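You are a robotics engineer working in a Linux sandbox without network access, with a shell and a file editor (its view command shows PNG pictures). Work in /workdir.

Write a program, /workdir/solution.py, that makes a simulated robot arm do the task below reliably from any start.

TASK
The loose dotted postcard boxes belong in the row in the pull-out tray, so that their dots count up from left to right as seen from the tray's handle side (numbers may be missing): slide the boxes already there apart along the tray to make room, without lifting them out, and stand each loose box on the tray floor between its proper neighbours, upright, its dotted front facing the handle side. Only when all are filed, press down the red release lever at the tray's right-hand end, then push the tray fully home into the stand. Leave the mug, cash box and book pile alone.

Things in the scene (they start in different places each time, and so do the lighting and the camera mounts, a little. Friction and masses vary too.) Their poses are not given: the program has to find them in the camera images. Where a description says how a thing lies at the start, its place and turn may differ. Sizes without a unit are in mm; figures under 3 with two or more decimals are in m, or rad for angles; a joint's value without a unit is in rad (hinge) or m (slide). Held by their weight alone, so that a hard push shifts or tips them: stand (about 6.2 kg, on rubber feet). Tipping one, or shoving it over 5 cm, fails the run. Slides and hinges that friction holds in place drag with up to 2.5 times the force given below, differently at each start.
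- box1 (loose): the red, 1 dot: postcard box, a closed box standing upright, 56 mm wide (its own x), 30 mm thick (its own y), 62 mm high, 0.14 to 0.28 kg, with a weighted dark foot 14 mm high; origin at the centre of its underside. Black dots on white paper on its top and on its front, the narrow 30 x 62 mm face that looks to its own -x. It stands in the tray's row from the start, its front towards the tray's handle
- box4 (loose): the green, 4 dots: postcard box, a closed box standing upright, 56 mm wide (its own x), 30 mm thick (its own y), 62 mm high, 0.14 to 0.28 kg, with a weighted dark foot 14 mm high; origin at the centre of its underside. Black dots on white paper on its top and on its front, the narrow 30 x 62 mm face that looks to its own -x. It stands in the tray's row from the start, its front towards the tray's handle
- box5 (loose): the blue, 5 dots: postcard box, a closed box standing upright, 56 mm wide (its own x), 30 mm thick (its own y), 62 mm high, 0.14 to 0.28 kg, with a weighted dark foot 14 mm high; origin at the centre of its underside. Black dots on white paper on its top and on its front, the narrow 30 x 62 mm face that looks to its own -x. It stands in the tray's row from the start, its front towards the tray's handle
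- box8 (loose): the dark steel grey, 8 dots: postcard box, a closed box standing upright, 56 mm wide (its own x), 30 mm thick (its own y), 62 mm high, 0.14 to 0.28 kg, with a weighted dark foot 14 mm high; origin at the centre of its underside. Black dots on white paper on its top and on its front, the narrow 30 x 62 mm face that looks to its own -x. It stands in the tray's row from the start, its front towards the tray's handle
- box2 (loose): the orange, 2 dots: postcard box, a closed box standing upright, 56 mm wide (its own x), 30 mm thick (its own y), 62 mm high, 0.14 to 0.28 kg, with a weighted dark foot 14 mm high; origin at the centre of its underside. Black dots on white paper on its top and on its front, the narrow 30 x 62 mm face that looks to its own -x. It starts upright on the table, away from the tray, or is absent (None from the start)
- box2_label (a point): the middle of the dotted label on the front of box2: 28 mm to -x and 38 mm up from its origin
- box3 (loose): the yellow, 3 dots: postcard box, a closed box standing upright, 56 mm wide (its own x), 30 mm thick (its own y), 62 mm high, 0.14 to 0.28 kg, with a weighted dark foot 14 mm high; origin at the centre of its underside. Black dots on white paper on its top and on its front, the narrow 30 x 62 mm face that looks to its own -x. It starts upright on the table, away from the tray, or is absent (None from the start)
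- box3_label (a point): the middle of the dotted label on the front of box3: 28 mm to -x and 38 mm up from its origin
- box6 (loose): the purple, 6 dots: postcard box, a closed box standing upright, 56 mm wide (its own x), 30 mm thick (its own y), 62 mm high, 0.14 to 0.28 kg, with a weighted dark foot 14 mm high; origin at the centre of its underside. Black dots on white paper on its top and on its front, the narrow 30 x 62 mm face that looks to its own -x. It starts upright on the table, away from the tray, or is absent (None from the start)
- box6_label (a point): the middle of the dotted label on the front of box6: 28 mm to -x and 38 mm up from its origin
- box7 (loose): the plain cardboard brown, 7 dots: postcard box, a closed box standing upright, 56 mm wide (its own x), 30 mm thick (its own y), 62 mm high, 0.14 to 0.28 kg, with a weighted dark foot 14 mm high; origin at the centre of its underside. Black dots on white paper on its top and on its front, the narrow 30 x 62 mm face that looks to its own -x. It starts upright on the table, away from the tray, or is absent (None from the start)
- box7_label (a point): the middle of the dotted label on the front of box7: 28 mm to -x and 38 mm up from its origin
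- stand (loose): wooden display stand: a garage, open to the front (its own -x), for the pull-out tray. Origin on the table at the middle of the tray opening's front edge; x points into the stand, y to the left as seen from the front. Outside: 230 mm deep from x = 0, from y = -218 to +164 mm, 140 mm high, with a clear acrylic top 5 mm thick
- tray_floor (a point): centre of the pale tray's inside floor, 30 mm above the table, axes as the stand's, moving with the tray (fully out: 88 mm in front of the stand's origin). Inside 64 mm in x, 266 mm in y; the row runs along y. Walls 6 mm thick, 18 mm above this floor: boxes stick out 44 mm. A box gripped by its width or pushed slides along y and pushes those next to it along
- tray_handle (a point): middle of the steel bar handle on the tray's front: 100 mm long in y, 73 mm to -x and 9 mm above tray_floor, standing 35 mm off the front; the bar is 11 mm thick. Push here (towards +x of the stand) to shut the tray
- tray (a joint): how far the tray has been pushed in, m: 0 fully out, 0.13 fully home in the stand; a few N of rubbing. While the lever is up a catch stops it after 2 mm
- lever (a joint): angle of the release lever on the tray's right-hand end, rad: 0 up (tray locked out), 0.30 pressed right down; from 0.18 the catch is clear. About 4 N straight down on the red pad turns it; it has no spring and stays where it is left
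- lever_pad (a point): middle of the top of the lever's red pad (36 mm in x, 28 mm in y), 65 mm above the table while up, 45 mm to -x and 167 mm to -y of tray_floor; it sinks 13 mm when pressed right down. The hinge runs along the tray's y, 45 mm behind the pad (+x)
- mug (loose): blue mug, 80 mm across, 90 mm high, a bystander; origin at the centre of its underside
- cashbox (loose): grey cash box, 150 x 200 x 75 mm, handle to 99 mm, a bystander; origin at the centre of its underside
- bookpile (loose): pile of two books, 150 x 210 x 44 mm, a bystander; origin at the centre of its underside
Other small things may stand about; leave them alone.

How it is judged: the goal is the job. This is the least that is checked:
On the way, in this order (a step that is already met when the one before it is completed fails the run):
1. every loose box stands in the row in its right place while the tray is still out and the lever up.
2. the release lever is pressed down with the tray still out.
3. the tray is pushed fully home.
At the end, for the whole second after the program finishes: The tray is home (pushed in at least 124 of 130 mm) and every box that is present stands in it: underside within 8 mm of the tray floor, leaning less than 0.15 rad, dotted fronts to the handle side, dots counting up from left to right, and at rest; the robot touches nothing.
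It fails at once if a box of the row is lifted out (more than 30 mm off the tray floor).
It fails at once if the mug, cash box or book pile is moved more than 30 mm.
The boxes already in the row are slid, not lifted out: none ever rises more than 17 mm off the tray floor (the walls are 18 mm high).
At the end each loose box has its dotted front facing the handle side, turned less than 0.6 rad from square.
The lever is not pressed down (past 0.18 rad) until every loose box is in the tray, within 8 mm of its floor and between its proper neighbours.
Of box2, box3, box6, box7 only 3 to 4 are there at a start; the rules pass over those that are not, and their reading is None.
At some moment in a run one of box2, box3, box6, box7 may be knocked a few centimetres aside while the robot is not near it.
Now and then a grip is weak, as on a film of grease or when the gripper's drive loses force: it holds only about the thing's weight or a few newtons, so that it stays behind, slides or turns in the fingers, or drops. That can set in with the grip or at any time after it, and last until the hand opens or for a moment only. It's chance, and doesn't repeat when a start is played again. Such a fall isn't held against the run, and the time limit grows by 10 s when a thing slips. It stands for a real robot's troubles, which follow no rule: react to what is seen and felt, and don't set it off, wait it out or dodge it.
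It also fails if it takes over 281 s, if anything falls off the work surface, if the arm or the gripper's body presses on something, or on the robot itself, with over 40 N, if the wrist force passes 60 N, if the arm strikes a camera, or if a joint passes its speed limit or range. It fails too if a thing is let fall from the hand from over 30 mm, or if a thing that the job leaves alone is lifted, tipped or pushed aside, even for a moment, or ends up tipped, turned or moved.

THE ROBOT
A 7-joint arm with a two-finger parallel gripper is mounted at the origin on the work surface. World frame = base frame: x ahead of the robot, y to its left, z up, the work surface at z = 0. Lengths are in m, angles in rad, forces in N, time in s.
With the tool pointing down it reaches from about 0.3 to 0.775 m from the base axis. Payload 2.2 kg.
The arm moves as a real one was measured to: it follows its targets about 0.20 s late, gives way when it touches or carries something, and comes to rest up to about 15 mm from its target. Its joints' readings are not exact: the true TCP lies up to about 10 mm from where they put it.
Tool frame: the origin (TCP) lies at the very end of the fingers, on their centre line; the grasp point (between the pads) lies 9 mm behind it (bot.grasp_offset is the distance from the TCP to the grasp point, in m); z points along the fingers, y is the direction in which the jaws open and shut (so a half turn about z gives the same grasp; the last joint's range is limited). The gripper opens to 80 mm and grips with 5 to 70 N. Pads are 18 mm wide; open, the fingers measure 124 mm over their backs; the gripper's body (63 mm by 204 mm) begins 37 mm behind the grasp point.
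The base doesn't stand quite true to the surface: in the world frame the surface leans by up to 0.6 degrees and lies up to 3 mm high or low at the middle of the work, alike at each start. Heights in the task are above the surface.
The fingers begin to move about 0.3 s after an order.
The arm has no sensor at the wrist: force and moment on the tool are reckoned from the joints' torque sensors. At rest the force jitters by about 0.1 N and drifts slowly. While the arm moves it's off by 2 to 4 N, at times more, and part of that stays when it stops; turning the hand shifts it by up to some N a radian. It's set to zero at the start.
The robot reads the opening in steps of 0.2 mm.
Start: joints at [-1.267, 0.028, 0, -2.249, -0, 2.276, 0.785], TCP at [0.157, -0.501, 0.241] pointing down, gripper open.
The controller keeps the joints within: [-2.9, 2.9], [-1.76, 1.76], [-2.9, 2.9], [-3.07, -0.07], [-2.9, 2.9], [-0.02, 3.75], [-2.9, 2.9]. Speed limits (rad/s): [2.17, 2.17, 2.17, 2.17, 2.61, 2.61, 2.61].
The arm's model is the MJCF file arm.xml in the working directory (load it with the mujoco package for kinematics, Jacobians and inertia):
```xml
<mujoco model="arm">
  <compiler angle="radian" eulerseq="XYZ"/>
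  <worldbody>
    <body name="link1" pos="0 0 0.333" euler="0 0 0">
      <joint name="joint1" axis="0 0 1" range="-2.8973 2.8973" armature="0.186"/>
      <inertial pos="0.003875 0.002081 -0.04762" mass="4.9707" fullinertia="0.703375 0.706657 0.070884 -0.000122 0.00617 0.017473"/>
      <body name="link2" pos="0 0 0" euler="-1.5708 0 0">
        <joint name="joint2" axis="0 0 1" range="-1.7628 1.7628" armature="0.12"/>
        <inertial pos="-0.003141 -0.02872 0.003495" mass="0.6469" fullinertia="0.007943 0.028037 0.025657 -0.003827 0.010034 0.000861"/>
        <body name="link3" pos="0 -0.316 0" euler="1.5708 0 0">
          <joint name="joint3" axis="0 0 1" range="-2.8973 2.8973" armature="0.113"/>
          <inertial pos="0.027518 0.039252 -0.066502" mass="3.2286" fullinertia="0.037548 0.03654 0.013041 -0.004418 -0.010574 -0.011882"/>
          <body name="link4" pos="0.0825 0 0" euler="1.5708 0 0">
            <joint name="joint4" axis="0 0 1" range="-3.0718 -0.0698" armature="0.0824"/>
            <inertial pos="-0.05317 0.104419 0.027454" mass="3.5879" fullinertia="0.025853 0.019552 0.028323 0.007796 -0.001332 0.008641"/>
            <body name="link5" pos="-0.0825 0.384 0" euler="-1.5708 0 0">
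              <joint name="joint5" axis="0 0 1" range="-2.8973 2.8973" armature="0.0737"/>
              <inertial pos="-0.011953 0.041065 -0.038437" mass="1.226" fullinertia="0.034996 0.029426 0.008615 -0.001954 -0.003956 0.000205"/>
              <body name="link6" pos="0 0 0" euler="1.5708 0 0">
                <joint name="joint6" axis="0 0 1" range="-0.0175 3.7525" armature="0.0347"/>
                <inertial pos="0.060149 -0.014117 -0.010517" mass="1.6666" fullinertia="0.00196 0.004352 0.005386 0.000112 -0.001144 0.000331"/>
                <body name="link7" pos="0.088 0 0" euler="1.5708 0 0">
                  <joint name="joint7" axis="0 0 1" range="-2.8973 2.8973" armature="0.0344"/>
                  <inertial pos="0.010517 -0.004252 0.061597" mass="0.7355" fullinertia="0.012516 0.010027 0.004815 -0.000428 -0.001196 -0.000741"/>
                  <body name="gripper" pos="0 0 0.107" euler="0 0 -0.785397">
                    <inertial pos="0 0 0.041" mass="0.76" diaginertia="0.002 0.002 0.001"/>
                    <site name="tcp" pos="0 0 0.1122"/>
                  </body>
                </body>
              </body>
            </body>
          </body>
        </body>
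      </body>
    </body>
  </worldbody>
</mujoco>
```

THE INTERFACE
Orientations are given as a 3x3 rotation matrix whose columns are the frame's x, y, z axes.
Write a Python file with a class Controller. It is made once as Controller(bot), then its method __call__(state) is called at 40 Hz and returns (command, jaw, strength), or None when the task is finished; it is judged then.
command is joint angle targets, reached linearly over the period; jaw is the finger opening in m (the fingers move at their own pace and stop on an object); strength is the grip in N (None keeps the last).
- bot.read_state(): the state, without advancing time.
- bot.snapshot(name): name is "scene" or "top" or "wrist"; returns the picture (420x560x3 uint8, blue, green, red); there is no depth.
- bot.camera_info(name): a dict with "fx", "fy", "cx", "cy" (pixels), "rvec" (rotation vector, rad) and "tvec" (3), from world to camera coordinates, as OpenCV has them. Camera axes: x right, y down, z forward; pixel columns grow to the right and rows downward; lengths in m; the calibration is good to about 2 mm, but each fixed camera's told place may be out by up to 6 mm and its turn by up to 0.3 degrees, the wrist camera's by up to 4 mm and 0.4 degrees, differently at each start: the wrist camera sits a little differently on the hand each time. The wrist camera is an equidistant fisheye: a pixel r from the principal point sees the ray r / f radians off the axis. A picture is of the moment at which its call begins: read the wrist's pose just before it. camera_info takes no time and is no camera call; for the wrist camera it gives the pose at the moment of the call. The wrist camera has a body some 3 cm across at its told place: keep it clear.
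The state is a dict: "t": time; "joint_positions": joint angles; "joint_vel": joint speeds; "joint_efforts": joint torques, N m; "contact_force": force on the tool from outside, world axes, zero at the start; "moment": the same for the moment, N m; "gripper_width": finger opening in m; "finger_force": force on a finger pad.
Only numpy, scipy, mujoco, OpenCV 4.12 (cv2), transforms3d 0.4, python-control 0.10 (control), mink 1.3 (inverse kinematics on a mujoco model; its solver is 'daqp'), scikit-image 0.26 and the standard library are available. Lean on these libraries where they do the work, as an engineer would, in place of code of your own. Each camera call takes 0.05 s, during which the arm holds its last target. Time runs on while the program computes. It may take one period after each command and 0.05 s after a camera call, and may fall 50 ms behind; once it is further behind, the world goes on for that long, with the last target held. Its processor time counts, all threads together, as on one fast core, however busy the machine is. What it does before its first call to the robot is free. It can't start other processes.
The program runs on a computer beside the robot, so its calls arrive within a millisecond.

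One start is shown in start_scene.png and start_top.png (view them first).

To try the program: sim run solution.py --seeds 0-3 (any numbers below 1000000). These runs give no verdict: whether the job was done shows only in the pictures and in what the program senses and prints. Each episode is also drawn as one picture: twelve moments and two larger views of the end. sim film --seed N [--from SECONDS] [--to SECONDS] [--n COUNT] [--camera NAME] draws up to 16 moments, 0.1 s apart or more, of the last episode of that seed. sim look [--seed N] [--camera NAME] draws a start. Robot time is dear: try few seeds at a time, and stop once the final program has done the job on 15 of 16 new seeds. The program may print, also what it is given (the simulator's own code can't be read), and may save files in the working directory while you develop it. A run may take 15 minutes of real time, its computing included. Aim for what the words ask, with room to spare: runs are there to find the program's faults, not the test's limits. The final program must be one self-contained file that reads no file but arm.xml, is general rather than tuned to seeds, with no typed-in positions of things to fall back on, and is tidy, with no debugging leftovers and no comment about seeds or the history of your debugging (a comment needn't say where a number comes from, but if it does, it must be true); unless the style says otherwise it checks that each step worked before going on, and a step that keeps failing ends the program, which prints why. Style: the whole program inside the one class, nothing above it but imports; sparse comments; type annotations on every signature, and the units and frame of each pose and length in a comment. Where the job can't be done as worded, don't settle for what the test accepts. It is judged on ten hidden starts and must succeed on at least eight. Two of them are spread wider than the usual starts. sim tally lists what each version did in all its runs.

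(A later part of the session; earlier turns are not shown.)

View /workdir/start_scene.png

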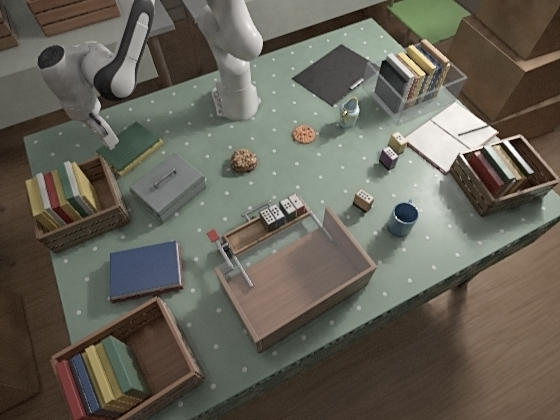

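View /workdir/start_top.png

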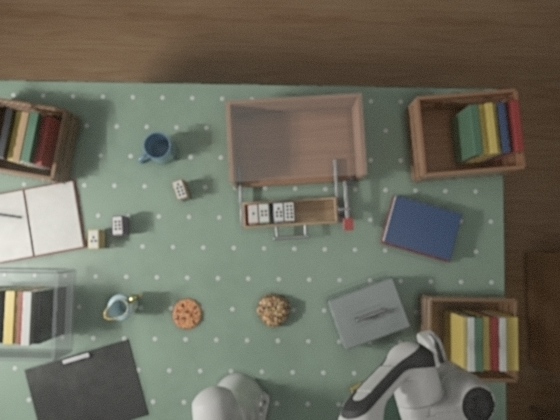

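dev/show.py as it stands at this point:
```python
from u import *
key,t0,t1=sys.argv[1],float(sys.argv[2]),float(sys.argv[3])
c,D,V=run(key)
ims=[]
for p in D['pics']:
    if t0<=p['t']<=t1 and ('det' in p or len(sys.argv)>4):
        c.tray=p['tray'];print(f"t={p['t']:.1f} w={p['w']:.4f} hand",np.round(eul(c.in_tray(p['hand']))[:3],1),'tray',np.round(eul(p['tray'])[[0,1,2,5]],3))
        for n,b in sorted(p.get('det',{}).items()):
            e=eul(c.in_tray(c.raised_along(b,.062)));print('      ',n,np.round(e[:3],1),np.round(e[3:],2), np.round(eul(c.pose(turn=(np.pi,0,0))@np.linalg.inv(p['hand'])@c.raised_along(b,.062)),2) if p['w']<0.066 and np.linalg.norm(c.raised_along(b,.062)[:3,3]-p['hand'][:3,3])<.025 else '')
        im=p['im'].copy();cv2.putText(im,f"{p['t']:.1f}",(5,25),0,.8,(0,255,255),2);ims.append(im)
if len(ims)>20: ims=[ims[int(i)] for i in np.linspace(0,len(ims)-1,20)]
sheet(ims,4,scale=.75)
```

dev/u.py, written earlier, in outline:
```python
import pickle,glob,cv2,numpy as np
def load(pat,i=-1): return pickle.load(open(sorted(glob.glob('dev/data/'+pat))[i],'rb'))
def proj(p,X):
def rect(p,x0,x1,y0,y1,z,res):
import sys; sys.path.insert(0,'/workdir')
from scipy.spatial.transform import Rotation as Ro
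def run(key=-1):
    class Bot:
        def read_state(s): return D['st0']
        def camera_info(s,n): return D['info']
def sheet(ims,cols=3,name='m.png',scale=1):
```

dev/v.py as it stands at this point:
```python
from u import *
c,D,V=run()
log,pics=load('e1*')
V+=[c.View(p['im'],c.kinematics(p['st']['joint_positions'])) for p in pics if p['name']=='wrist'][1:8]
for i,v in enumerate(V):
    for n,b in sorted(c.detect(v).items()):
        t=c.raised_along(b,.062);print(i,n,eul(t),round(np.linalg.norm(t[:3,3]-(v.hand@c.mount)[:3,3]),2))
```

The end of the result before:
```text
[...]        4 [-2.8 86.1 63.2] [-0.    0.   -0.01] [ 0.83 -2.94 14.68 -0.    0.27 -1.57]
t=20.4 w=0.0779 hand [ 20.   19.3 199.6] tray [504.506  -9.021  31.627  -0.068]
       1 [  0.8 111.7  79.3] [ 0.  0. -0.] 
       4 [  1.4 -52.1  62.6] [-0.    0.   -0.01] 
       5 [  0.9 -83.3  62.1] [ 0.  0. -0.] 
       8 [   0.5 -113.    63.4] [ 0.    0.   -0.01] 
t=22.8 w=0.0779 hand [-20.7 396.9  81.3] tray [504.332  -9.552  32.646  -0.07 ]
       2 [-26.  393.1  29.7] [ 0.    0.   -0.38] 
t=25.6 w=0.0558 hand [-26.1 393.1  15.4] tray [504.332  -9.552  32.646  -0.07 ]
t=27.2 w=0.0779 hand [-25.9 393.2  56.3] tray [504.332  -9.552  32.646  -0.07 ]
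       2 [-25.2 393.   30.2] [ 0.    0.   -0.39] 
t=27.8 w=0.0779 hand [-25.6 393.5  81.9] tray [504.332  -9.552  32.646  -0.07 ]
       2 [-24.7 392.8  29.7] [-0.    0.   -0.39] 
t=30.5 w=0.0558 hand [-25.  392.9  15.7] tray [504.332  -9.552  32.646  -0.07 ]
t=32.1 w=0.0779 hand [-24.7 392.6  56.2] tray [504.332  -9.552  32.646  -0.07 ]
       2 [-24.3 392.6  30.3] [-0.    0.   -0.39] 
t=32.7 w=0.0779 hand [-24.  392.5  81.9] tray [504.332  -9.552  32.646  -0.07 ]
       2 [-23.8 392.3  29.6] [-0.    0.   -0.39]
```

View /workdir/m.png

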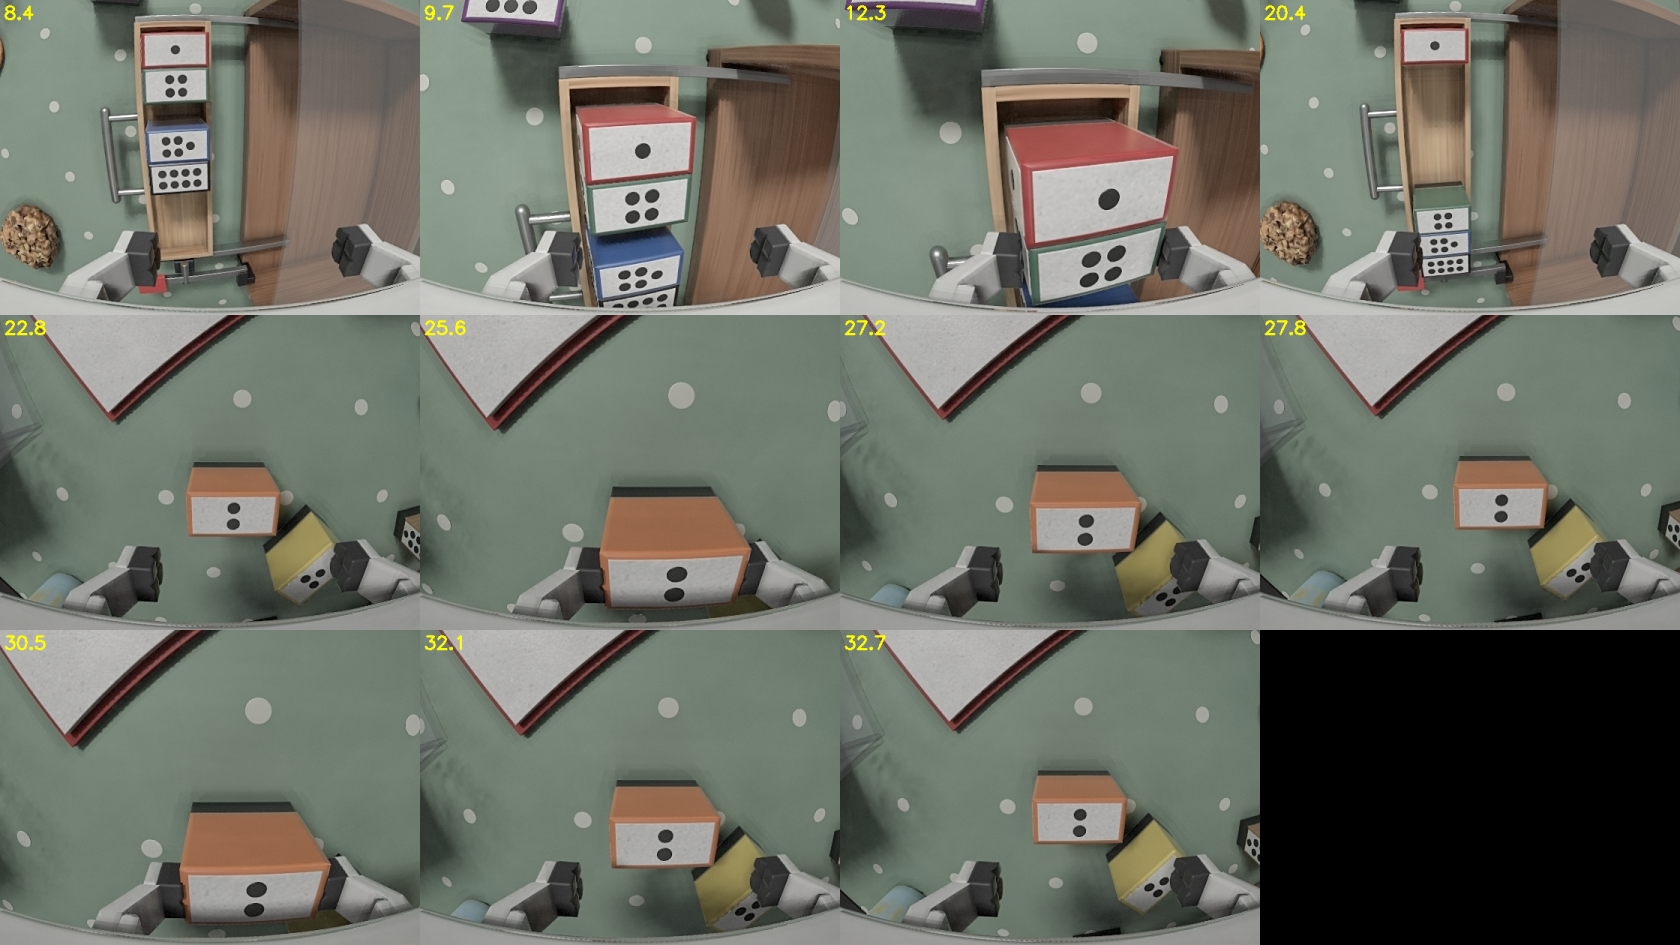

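```bash
cd /workdir; python dev/show.py 900.62 44 134
```

View /workdir/m.png

```bash
cd /workdir; cat > dev/plot.py <<'E'
from u import *
import matplotlib; matplotlib.use('Agg'); import matplotlib.pyplot as P
key,t0,t1=sys.argv[1],float(sys.argv[2]),float(sys.argv[3])
c,D,V=run(key);L=[l for l in D['log'] if t0<=l['t']<=t1];t=[l['t'] for l in L]
f,A=P.subplots(6,1,figsize=(17,12),sharex=True)
H=np.array([c.in_tray(l['hand']) for l in L]);G=np.array([c.in_tray(c.kinematics(l['ref'])) for l in L])
A[0].plot(t,H[:,:3,3]*1e3);A[1].plot(t,(G-H)[:,:3,3]*1e3);A[1].set_ylim(-12,12)
A[2].plot(t,Ro.from_matrix(G[:,:3,:3]@H[:,:3,:3].transpose(0,2,1)).as_rotvec());A[2].set_ylim(-.04,.04)
A[3].plot(t,[l['contact_force'] for l in L],lw=.6);A[4].plot(t,[[l['gripper_width']*1e3,l['finger_force']] for l in L]);A[5].plot(t,[l['trim'] for l in L])
for a in A:a.grid()
P.tight_layout();P.savefig('m2.png',dpi=90)
E
python dev/plot.py 900.62 48 100
```

View /workdir/m2.png

```text
t=45.6 w=0.0560 hand [ 12.6 435.6  11.7] tray [ 591.376 -194.75    34.6     -0.13 ]
       3 [ 12.2 437.1  28.1] [-0.02 -0.    0.61] [ 1.45 -0.51 16.36 -0.02 -0.   -1.57]
t=46.7 w=0.0399 hand [ 12.9 435.6  31.1] tray [ 591.376 -194.75    34.6     -0.13 ]
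t=48.4 w=0.0779 hand [ 12.6 435.5  73.4] tray [ 591.376 -194.75    34.6     -0.13 ]
       3 [ 13.9 436.5  26.2] [0.   0.   0.61] 
       7 [-88.5 286.6  26.2] [ 0.    0.   -0.07] 
t=49.3 w=0.0779 hand [ 13.1 435.8  75.7] tray [ 591.376 -194.75    34.6     -0.13 ]
       3 [ 13.8 436.3  26.3] [0.  0.  0.6] 
       7 [-88.4 286.6  26.2] [ 0.    0.   -0.07] 
t=51.9 w=0.0558 hand [ 13.9 436.2  12.3] tray [ 591.376 -194.75    34.6     -0.13 ]
       3 [ 13.4 437.6  27.9] [-0.02 -0.01  0.61] [ 1.49 -0.37 15.6  -0.02 -0.01 -1.57]
t=53.3 w=0.0558 hand [ 14.6 436.6 120.1] tray [ 591.376 -194.75    34.6     -0.13 ]
       3 [ 14.1 438.  135.7] [-0.02 -0.01  0.61] [ 1.51 -0.4  15.61 -0.02 -0.01 -1.57]
       7 [-87.7 286.5  25.5] [ 0.    0.   -0.07] 
t=56.6 w=0.0558 hand [-11.4  35.7 120.5] tray [ 591.376 -194.75    34.6     -0.13 ]
       1 [ -0.3 117.9  59.2] [ 0.  0. -0.] 
       2 [-4.  77.7 58.8] [ 0.    0.   -0.01] 
       3 [-14.7  37.1 136. ] [ 0.   -0.23 -0.01] [ 1.68 -0.3  15.8  -0.02 -0.   -1.57]
t=58.9 w=0.0558 hand [-9.7 34.9 48.6] tray [ 589.512 -194.507   34.6     -0.13 ]
       1 [  0.9 119.1  59.6] [-0.01 -0.01 -0.  ] 
       2 [-3.  79.1 60.2] [ 0.    0.   -0.01] 
       3 [-12.9  35.7  64.4] [-0.09 -0.21 -0.01] [ 1.08 -0.33 16.06 -0.11  0.01 -1.58]
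t=60.6 w=0.0779 hand [-9.8 36.5 87.4] tray [ 589.512 -194.507   34.6     -0.13 ]
       1 [  1.2 118.4  59.5] [ 0.  0. -0.] 
       2 [-2.6 78.3 59.6] [ 0.    0.   -0.01] 
       3 [ 1.4 36.7 59.4] [ 0.    0.   -0.02] 
t=62.2 w=0.0779 hand [ 20.5  20.2 200.1] tray [ 589.512 -194.507   34.6     -0.13 ]
       1 [  1.8 116.2  56.6] [ 0.    0.   -0.01] 
       2 [-2.2 75.8 55.9] [ 0.    0.   -0.01] 
       3 [ 1.4 34.2 56.2] [ 0.01 -0.   -0.01] 
       4 [  4.5 -51.4  61.4] [ 0.    0.   -0.01] 
       5 [  2.8 -83.2  60. ] [ 0.  0. -0.] 
       8 [   2.5 -113.8   60.5] [ 0.    0.   -0.01] 
t=63.9 w=0.0779 hand [  3.7 -83.6  98.3] tray [ 590.851 -194.797   32.878   -0.133]
       4 [  2.  -49.7  62.3] [-0.03  0.01 -0.  ] 
       5 [  0.4 -80.1  62.9] [-0.03  0.   -0.  ] 
       8 [   0.2 -110.6   63.3] [-0.03 -0.   -0.  ] 
t=66.3 w=0.0584 hand [  1.5 -79.9  48.6] tray [ 590.851 -194.797   32.878   -0.133]
       4 [  1.6 -48.5  63. ] [-0.03  0.   -0.  ] 
       5 [  0.5 -78.7  63.7] [-0.03  0.01 -0.  ] [ 1.22 -3.07 14.84 -0.03  0.27 -1.57]
t=72.1 w=0.0779 hand [ 20.7  19.9 200.2] tray [ 590.851 -194.797   32.878   -0.133]
       1 [  0.1 116.3  58.7] [ 0.  0. -0.] 
       2 [-3.4 84.2 57.5] [ 0.  0. -0.] 
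       3 [ 0.5 53.4 56.4] [0. 0. 0.] 
       4 [ 3.6 23.7 60.9] [ 0.  0. -0.] 
       5 [ 1.4 -7.4 61.2] [ 0.    0.   -0.01] 
t=73.3 w=0.0779 hand [ 19.9  49.5 200.3] tray [ 590.851 -194.797   32.878   -0.133]
       1 [  0.4 116.4  59.3] [0. 0. 0.] 
       2 [-3.1 84.3 59.2] [0. 0. 0.] 
       3 [ 0.8 53.1 56.9] [ 0.  0. -0.] 
       4 [ 4.  23.9 61.6] [ 0.  0. -0.] 
       5 [ 1.7 -7.1 61.9] [ 0.    0.   -0.01] 
       8 [   1.7 -112.7   63.4] [ 0.    0.   -0.01] 
t=74.8 w=0.0779 hand [ 2.4 -7.9 97.3] tray [ 591.474 -194.582   32.637   -0.13 ]
       2 [-4.5 86.6 60.6] [-0.04  0.   -0.  ] 
       3 [-0.5 55.9 60. ] [0. 0. 0.] 
       4 [ 2.4 25.8 62.4] [ 0.  0. -0.] 
       5 [ 0.2 -5.1 62.8] [-0.03  0.   -0.01] 
t=77.4 w=0.0583 hand [ 1.5 -5.5 48.9] tray [ 591.474 -194.582   32.637   -0.13 ]
       3 [-0.9 56.7 61.6] [ 0.04 -0.01 -0.  ] 
       4 [ 1.9 26.8 63. ] [-0.01  0.   -0.01] 
       5 [ 0.6 -3.9 63.5] [-0.02  0.   -0.01] [ 1.59 -3.   14.28 -0.02  0.27 -1.57]
t=80.8 w=0.0779 hand [ 20.7  19.8 200.2] tray [ 591.474 -194.582   32.637   -0.13 ]
       1 [ -0.3 116.1  58.5] [ 0.  0. -0.] 
       2 [-3.7 84.1 58.4] [ 0.  0. -0.] 
       3 [ 0.  53.1 56. ] [0. 0. 0.] 
       4 [ 3.1 23.2 60.4] [ 0.    0.   -0.01] 
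       5 [ 1.7 -7.8 62.6] [ 0.    0.   -0.01] 
t=82.0 w=0.0779 hand [ 19.7  49.4 200. ] tray [ 591.474 -194.582   32.637   -0.13 ]
       1 [  0.1 116.2  59.7] [ 0.  0. -0.] 
       2 [-3.5 84.  59.1] [ 0.  0. -0.] 
       3 [ 0.3 52.9 57.7] [ 0.    0.   -0.01] 
       4 [ 3.3 23.9 62.5] [ 0.    0.   -0.01] 
       5 [ 2.  -7.9 62.4] [ 0.    0.   -0.01] 
       8 [   0.7 -112.1   64.5] [ 0.    0.   -0.01] 
t=83.8 w=0.0779 hand [   1.8 -113.   100.9] tray [ 591.696 -194.595   33.09    -0.127]
       8 [  -1.7 -110.7   63. ] [-0.03  0.01 -0.01] 
t=86.3 w=0.0584 hand [  -0.6 -110.9   49. ] tray [ 591.696 -194.595   33.09    -0.127]
       8 [  -1.3 -109.7   63.4] [-0.03  0.   -0.01] [ 1.13 -3.09 14.11 -0.03  0.27 -1.57]
t=91.3 w=0.0779 hand [ 20.7  19.2 201. ] tray [ 591.696 -194.595   33.09    -0.127]
       1 [  0.2 116.   59.3] [ 0.  0. -0.] 
       2 [-3.4 84.  57.6] [ 0.    0.   -0.01] 
       3 [ 0.2 53.  55.4] [ 0.    0.   -0.01] 
       4 [ 3.2 23.3 60.4] [ 0.    0.   -0.01] 
       5 [ 1.7 -8.4 61.1] [ 0.    0.   -0.02] 
       8 [   2.8 -112.9   61.8] [ 0.    0.   -0.01] 
t=92.8 w=0.0779 hand [ 2.1 -8.9 96.7] tray [ 591.636 -194.478   31.841   -0.127]
       2 [-4.  86.6 61. ] [-0.03 -0.01 -0.01] 
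       3 [-0.1 55.9 60.7] [ 0.  0. -0.] 
       4 [ 2.5 25.8 63.3] [ 0.    0.   -0.01] 
       5 [ 1.1 -5.6 63.9] [-0.03  0.01 -0.02] 
t=95.4 w=0.0583 hand [ 2.2 -5.6 49.9] tray [ 591.636 -194.478   31.841   -0.127]
       3 [-0.6 56.6 62.3] [ 0.04 -0.   -0.  ] 
       4 [ 2.1 26.6 63.8] [-0.02  0.   -0.01] 
       5 [ 1.4 -4.8 64.3] [-0.02  0.   -0.02] [ 0.87 -2.98 14.14 -0.02  0.27 -1.57]
t=99.7 w=0.0779 hand [ 21.   20.1 200.4] tray [ 591.636 -194.478   31.841   -0.127]
       1 [  0.3 125.5  59.6] [ 0.    0.   -0.01] 
       2 [-3.4 95.  59.1] [-0.    0.   -0.01] 
       3 [-0.  64.1 57.8] [ 0.    0.   -0.02] 
       4 [ 2.6 34.2 61.6] [ 0.    0.   -0.01] 
       5 [ 1.1  3.8 62.1] [ 0.    0.   -0.01] 
       8 [   2.9 -112.7   63.5] [ 0.    0.   -0.01] 
t=102.5 w=0.0779 hand [-219.3  427.7   82.2] tray [ 592.043 -184.446   31.665   -0.138]
       6 [-223.2  426.6   31.3] [0.   0.   0.03] 
t=105.1 w=0.0554 hand [-223.1  426.7   17.1] tray [ 592.043 -184.446   31.665   -0.138]
       6 [-223.   427.    32.1] [0.   0.   0.03] [ 0.26 -0.13 14.99  0.   -0.   -1.57]
t=106.5 w=0.0554 hand [-223.1  426.8  122.7] tray [ 592.043 -184.446   31.665   -0.138]
       6 [-223.   427.1  137.7] [0.   0.   0.03] [ 0.29 -0.14 14.96  0.    0.   -1.57]
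t=109.8 w=0.0554 hand [ -9.8 -48.7 125.6] tray [ 592.043 -184.446   31.665   -0.138]
       4 [ 2.7 25.8 62.2] [0. 0. 0.] 
       5 [ 1.6 -4.5 62.8] [ 0.  0. -0.] 
       6 [-12.7 -48.3 140.2] [-0.01 -0.2   0.  ] [ 0.36 -0.09 14.91 -0.01 -0.   -1.57]
t=112.9 w=0.0554 hand [ -8.8 -46.3  53.3] tray [ 592.043 -184.446   31.665   -0.138]
       4 [ 2.  27.1 62.8] [0. 0. 0.] 
       5 [ 0.6 -3.  63.8] [0. 0. 0.] 
       6 [-11.7 -46.   68. ] [-0.  -0.2  0. ] [ 0.36 -0.09 14.92 -0.01 -0.   -1.57]
t=115.2 w=0.0779 hand [ -8.8 -34.6  93.1] tray [ 592.043 -184.446   31.665   -0.138]
       3 [-0.2 57.1 60.1] [0. 0. 0.] 
       4 [ 2.5 26.5 62.6] [0. 0. 0.] 
       5 [ 1.3 -3.8 63.3] [0. 0. 0.] 
       6 [  1.6 -35.3  63.9] [ 0.    0.   -0.01] 
t=117.0 w=0.0779 hand [ 20.1  19.3 199.8] tray [ 592.043 -184.446   31.665   -0.138]
       1 [ -0.1 115.6  59.5] [ 0.  0. -0.] 
       2 [-3.5 85.  59.3] [0. 0. 0.] 
       3 [ 0.3 54.2 57.9] [-0.02  0.04  0.  ] 
       4 [ 3.4 24.3 61.6] [ 0.  0. -0.] 
       5 [ 2.1 -5.8 62.8] [ 0.  0. -0.] 
       6 [  2.3 -36.9  64.2] [ 0.    0.   -0.01] 
       8 [   5.1 -121.5   64.8] [ 0.  0. -0.] 
t=119.4 w=0.0779 hand [-87.4 277.2  78.9] tray [ 592.641 -186.091   31.845   -0.128]
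       7 [-86.4 281.9  30. ] [ 0.    0.   -0.06] 
t=122.0 w=0.0554 hand [-86.3 282.1  16. ] tray [ 592.641 -186.091   31.845   -0.128]
       7 [-86.1 282.5  31.3] [ 0.    0.   -0.06] [ 0.43 -0.19 15.28  0.    0.   -1.57]
t=123.5 w=0.0554 hand [-86.  282.2 122.7] tray [ 592.641 -186.091   31.845   -0.128]
       7 [-85.8 282.6 137.9] [ 0.    0.   -0.06] [ 0.44 -0.19 15.28  0.    0.   -1.57]
t=126.2 w=0.0554 hand [ -8.9 -77.6 126.6] tray [ 592.641 -186.091   31.845   -0.128]
       5 [ 0.4 -3.2 61.8] [ 0.    0.   -0.01] 
       6 [  0.5 -34.9  62.2] [ 0.    0.   -0.02] 
       7 [-11.5 -77.1 141.7] [-0.01 -0.18  0.  ] [ 0.5  -0.19 15.31 -0.01  0.   -1.57]
t=129.6 w=0.0554 hand [ -8.9 -76.8  52.5] tray [ 592.641 -186.091   31.845   -0.128]
       5 [-0.3 -1.7 62.6] [ 0.    0.   -0.01] 
       6 [ -0.4 -33.1  63.5] [ 0.    0.   -0.02] 
       7 [-11.8 -76.4  67.6] [-0.  -0.2  0. ] [ 0.51 -0.2  15.36 -0.01  0.   -1.57]
t=131.2 w=0.0779 hand [ -8.6 -75.1  90.6] tray [ 592.641 -186.091   31.845   -0.128]
       5 [ 0.1 -2.5 62.3] [ 0.    0.   -0.01] 
       6 [  0.1 -34.   63.1] [ 0.    0.   -0.02] 
       7 [  1.6 -76.1  62.9] [ 0.    0.   -0.01] 
       8 [   2.1 -118.3   64.4] [-0.03 -0.   -0.01] 
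t=133.0 w=0.0779 hand [ 20.   19.  199.6] tray [ 592.641 -186.091   31.845   -0.128]
       1 [  0.3 117.1  59.4] [ 0.    0.   -0.01] 
       2 [-3.5 86.6 58.4] [ 0.    0.   -0.01] 
       3 [-0.1 55.6 56.7] [ 0.    0.   -0.01] 
       4 [ 2.8 26.  62.1] [ 0.    0.   -0.01] 
       5 [ 1.2 -4.4 62.5] [ 0.    0.   -0.01] 
       6 [  1.1 -36.1  63. ] [ 0.    0.   -0.02] 
       7 [  2.3 -77.9  63.4] [ 0.    0.   -0.02] 
       8 [   3.  -120.2   64.3] [ 0.    0.   -0.01]
```

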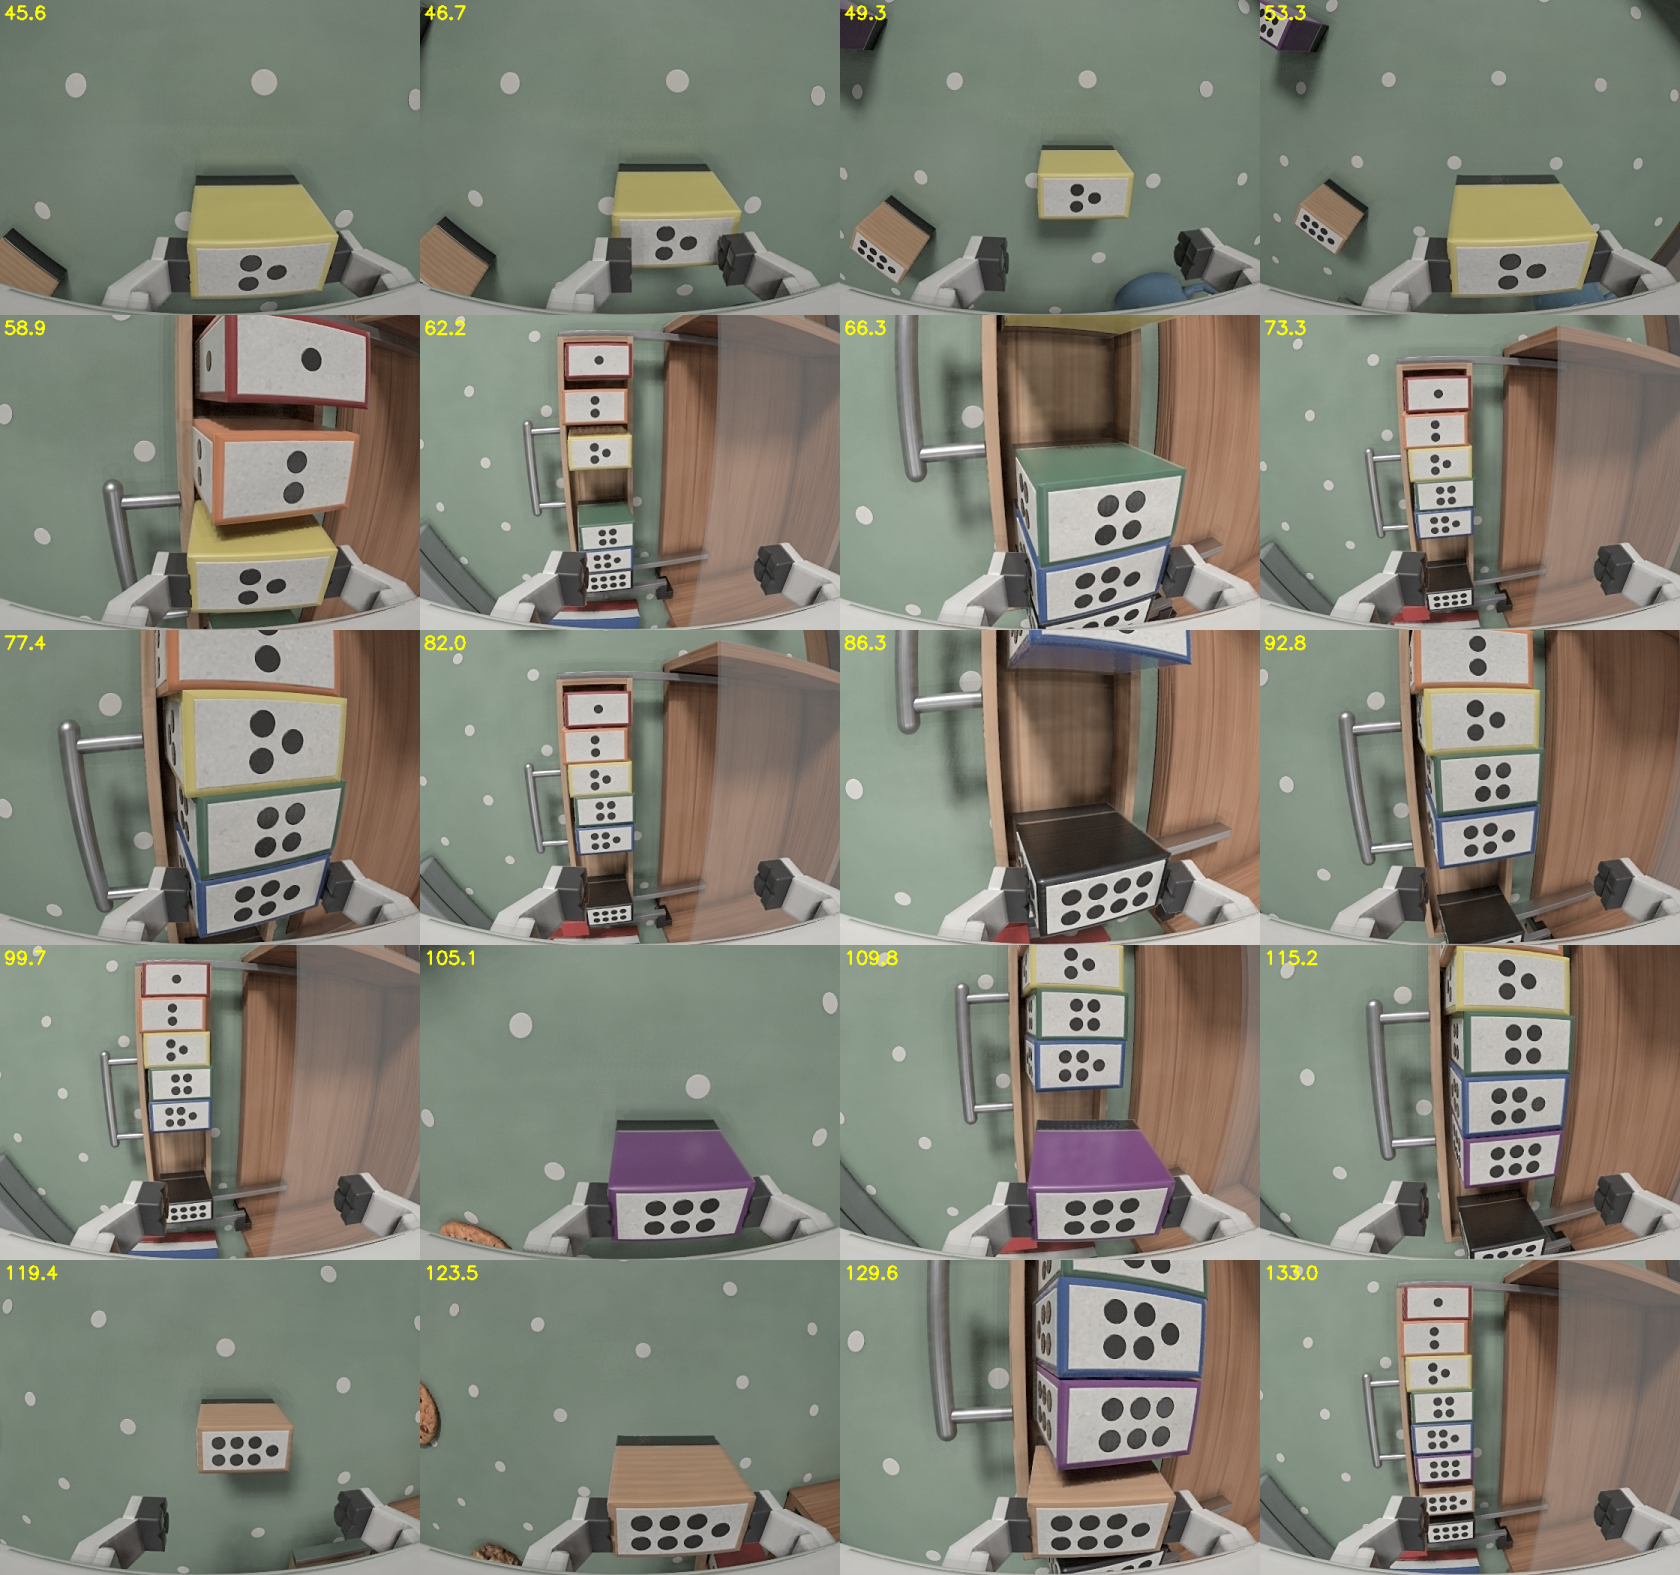

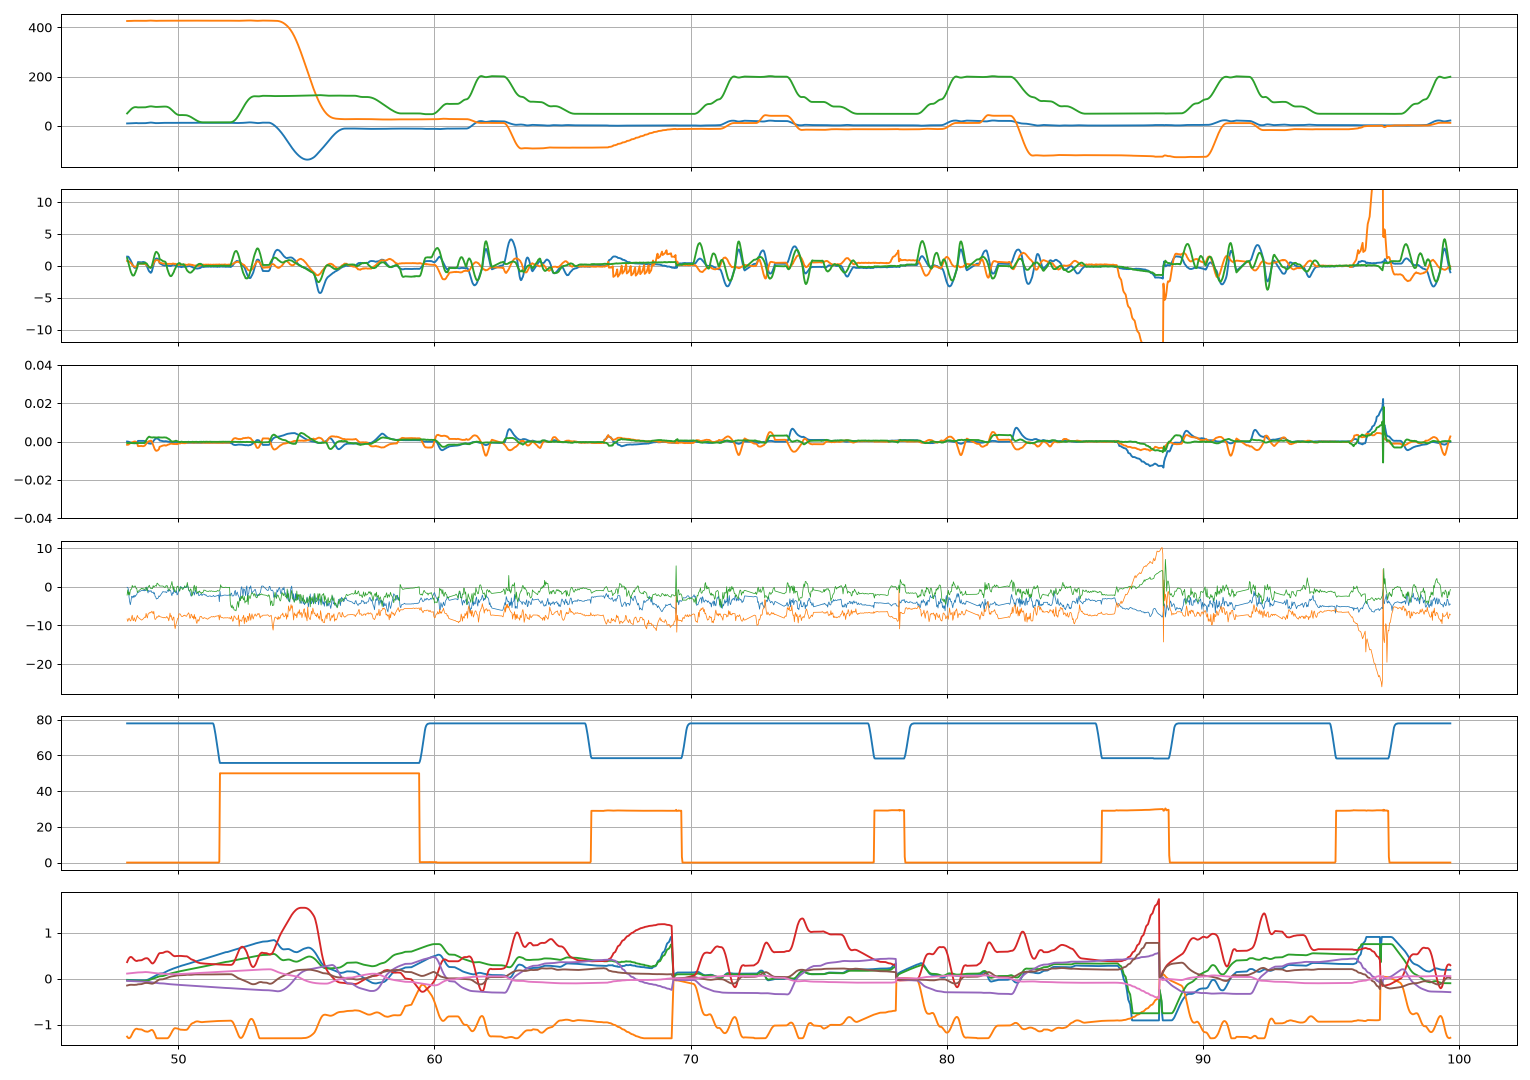

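```bash
cd /workdir; cat > dev/v.py <<'E'
from u import *
out=[]
for key,ts in (('900.62',(2.5,73.3,117)),('727.21',(3.6,8.4,20.4))):
    c,D,V=run(key)
    for t in ts:
        i=np.argmin([abs(p['t']-t) for p in D['pics']]);v=V[i]
        X=np.stack(np.broadcast_arrays(np.arange(.07,-.09,-.0005)[:,None],np.arange(.18,-.2,-.0005)[None],.018),-1)
        uv=c.project(c.apply(np.linalg.inv(v.hand@c.mount)@c.tray,X)).astype('f4')
        im=cv2.remap(v.image,uv[...,0],uv[...,1],cv2.INTER_CUBIC)
        out+=[im,cv2.cvtColor(np.clip(c.redness(im)*600+100,0,255).astype('u1'),8)]
sheet(out,2)
E
python dev/v.py
```

View /workdir/m.png

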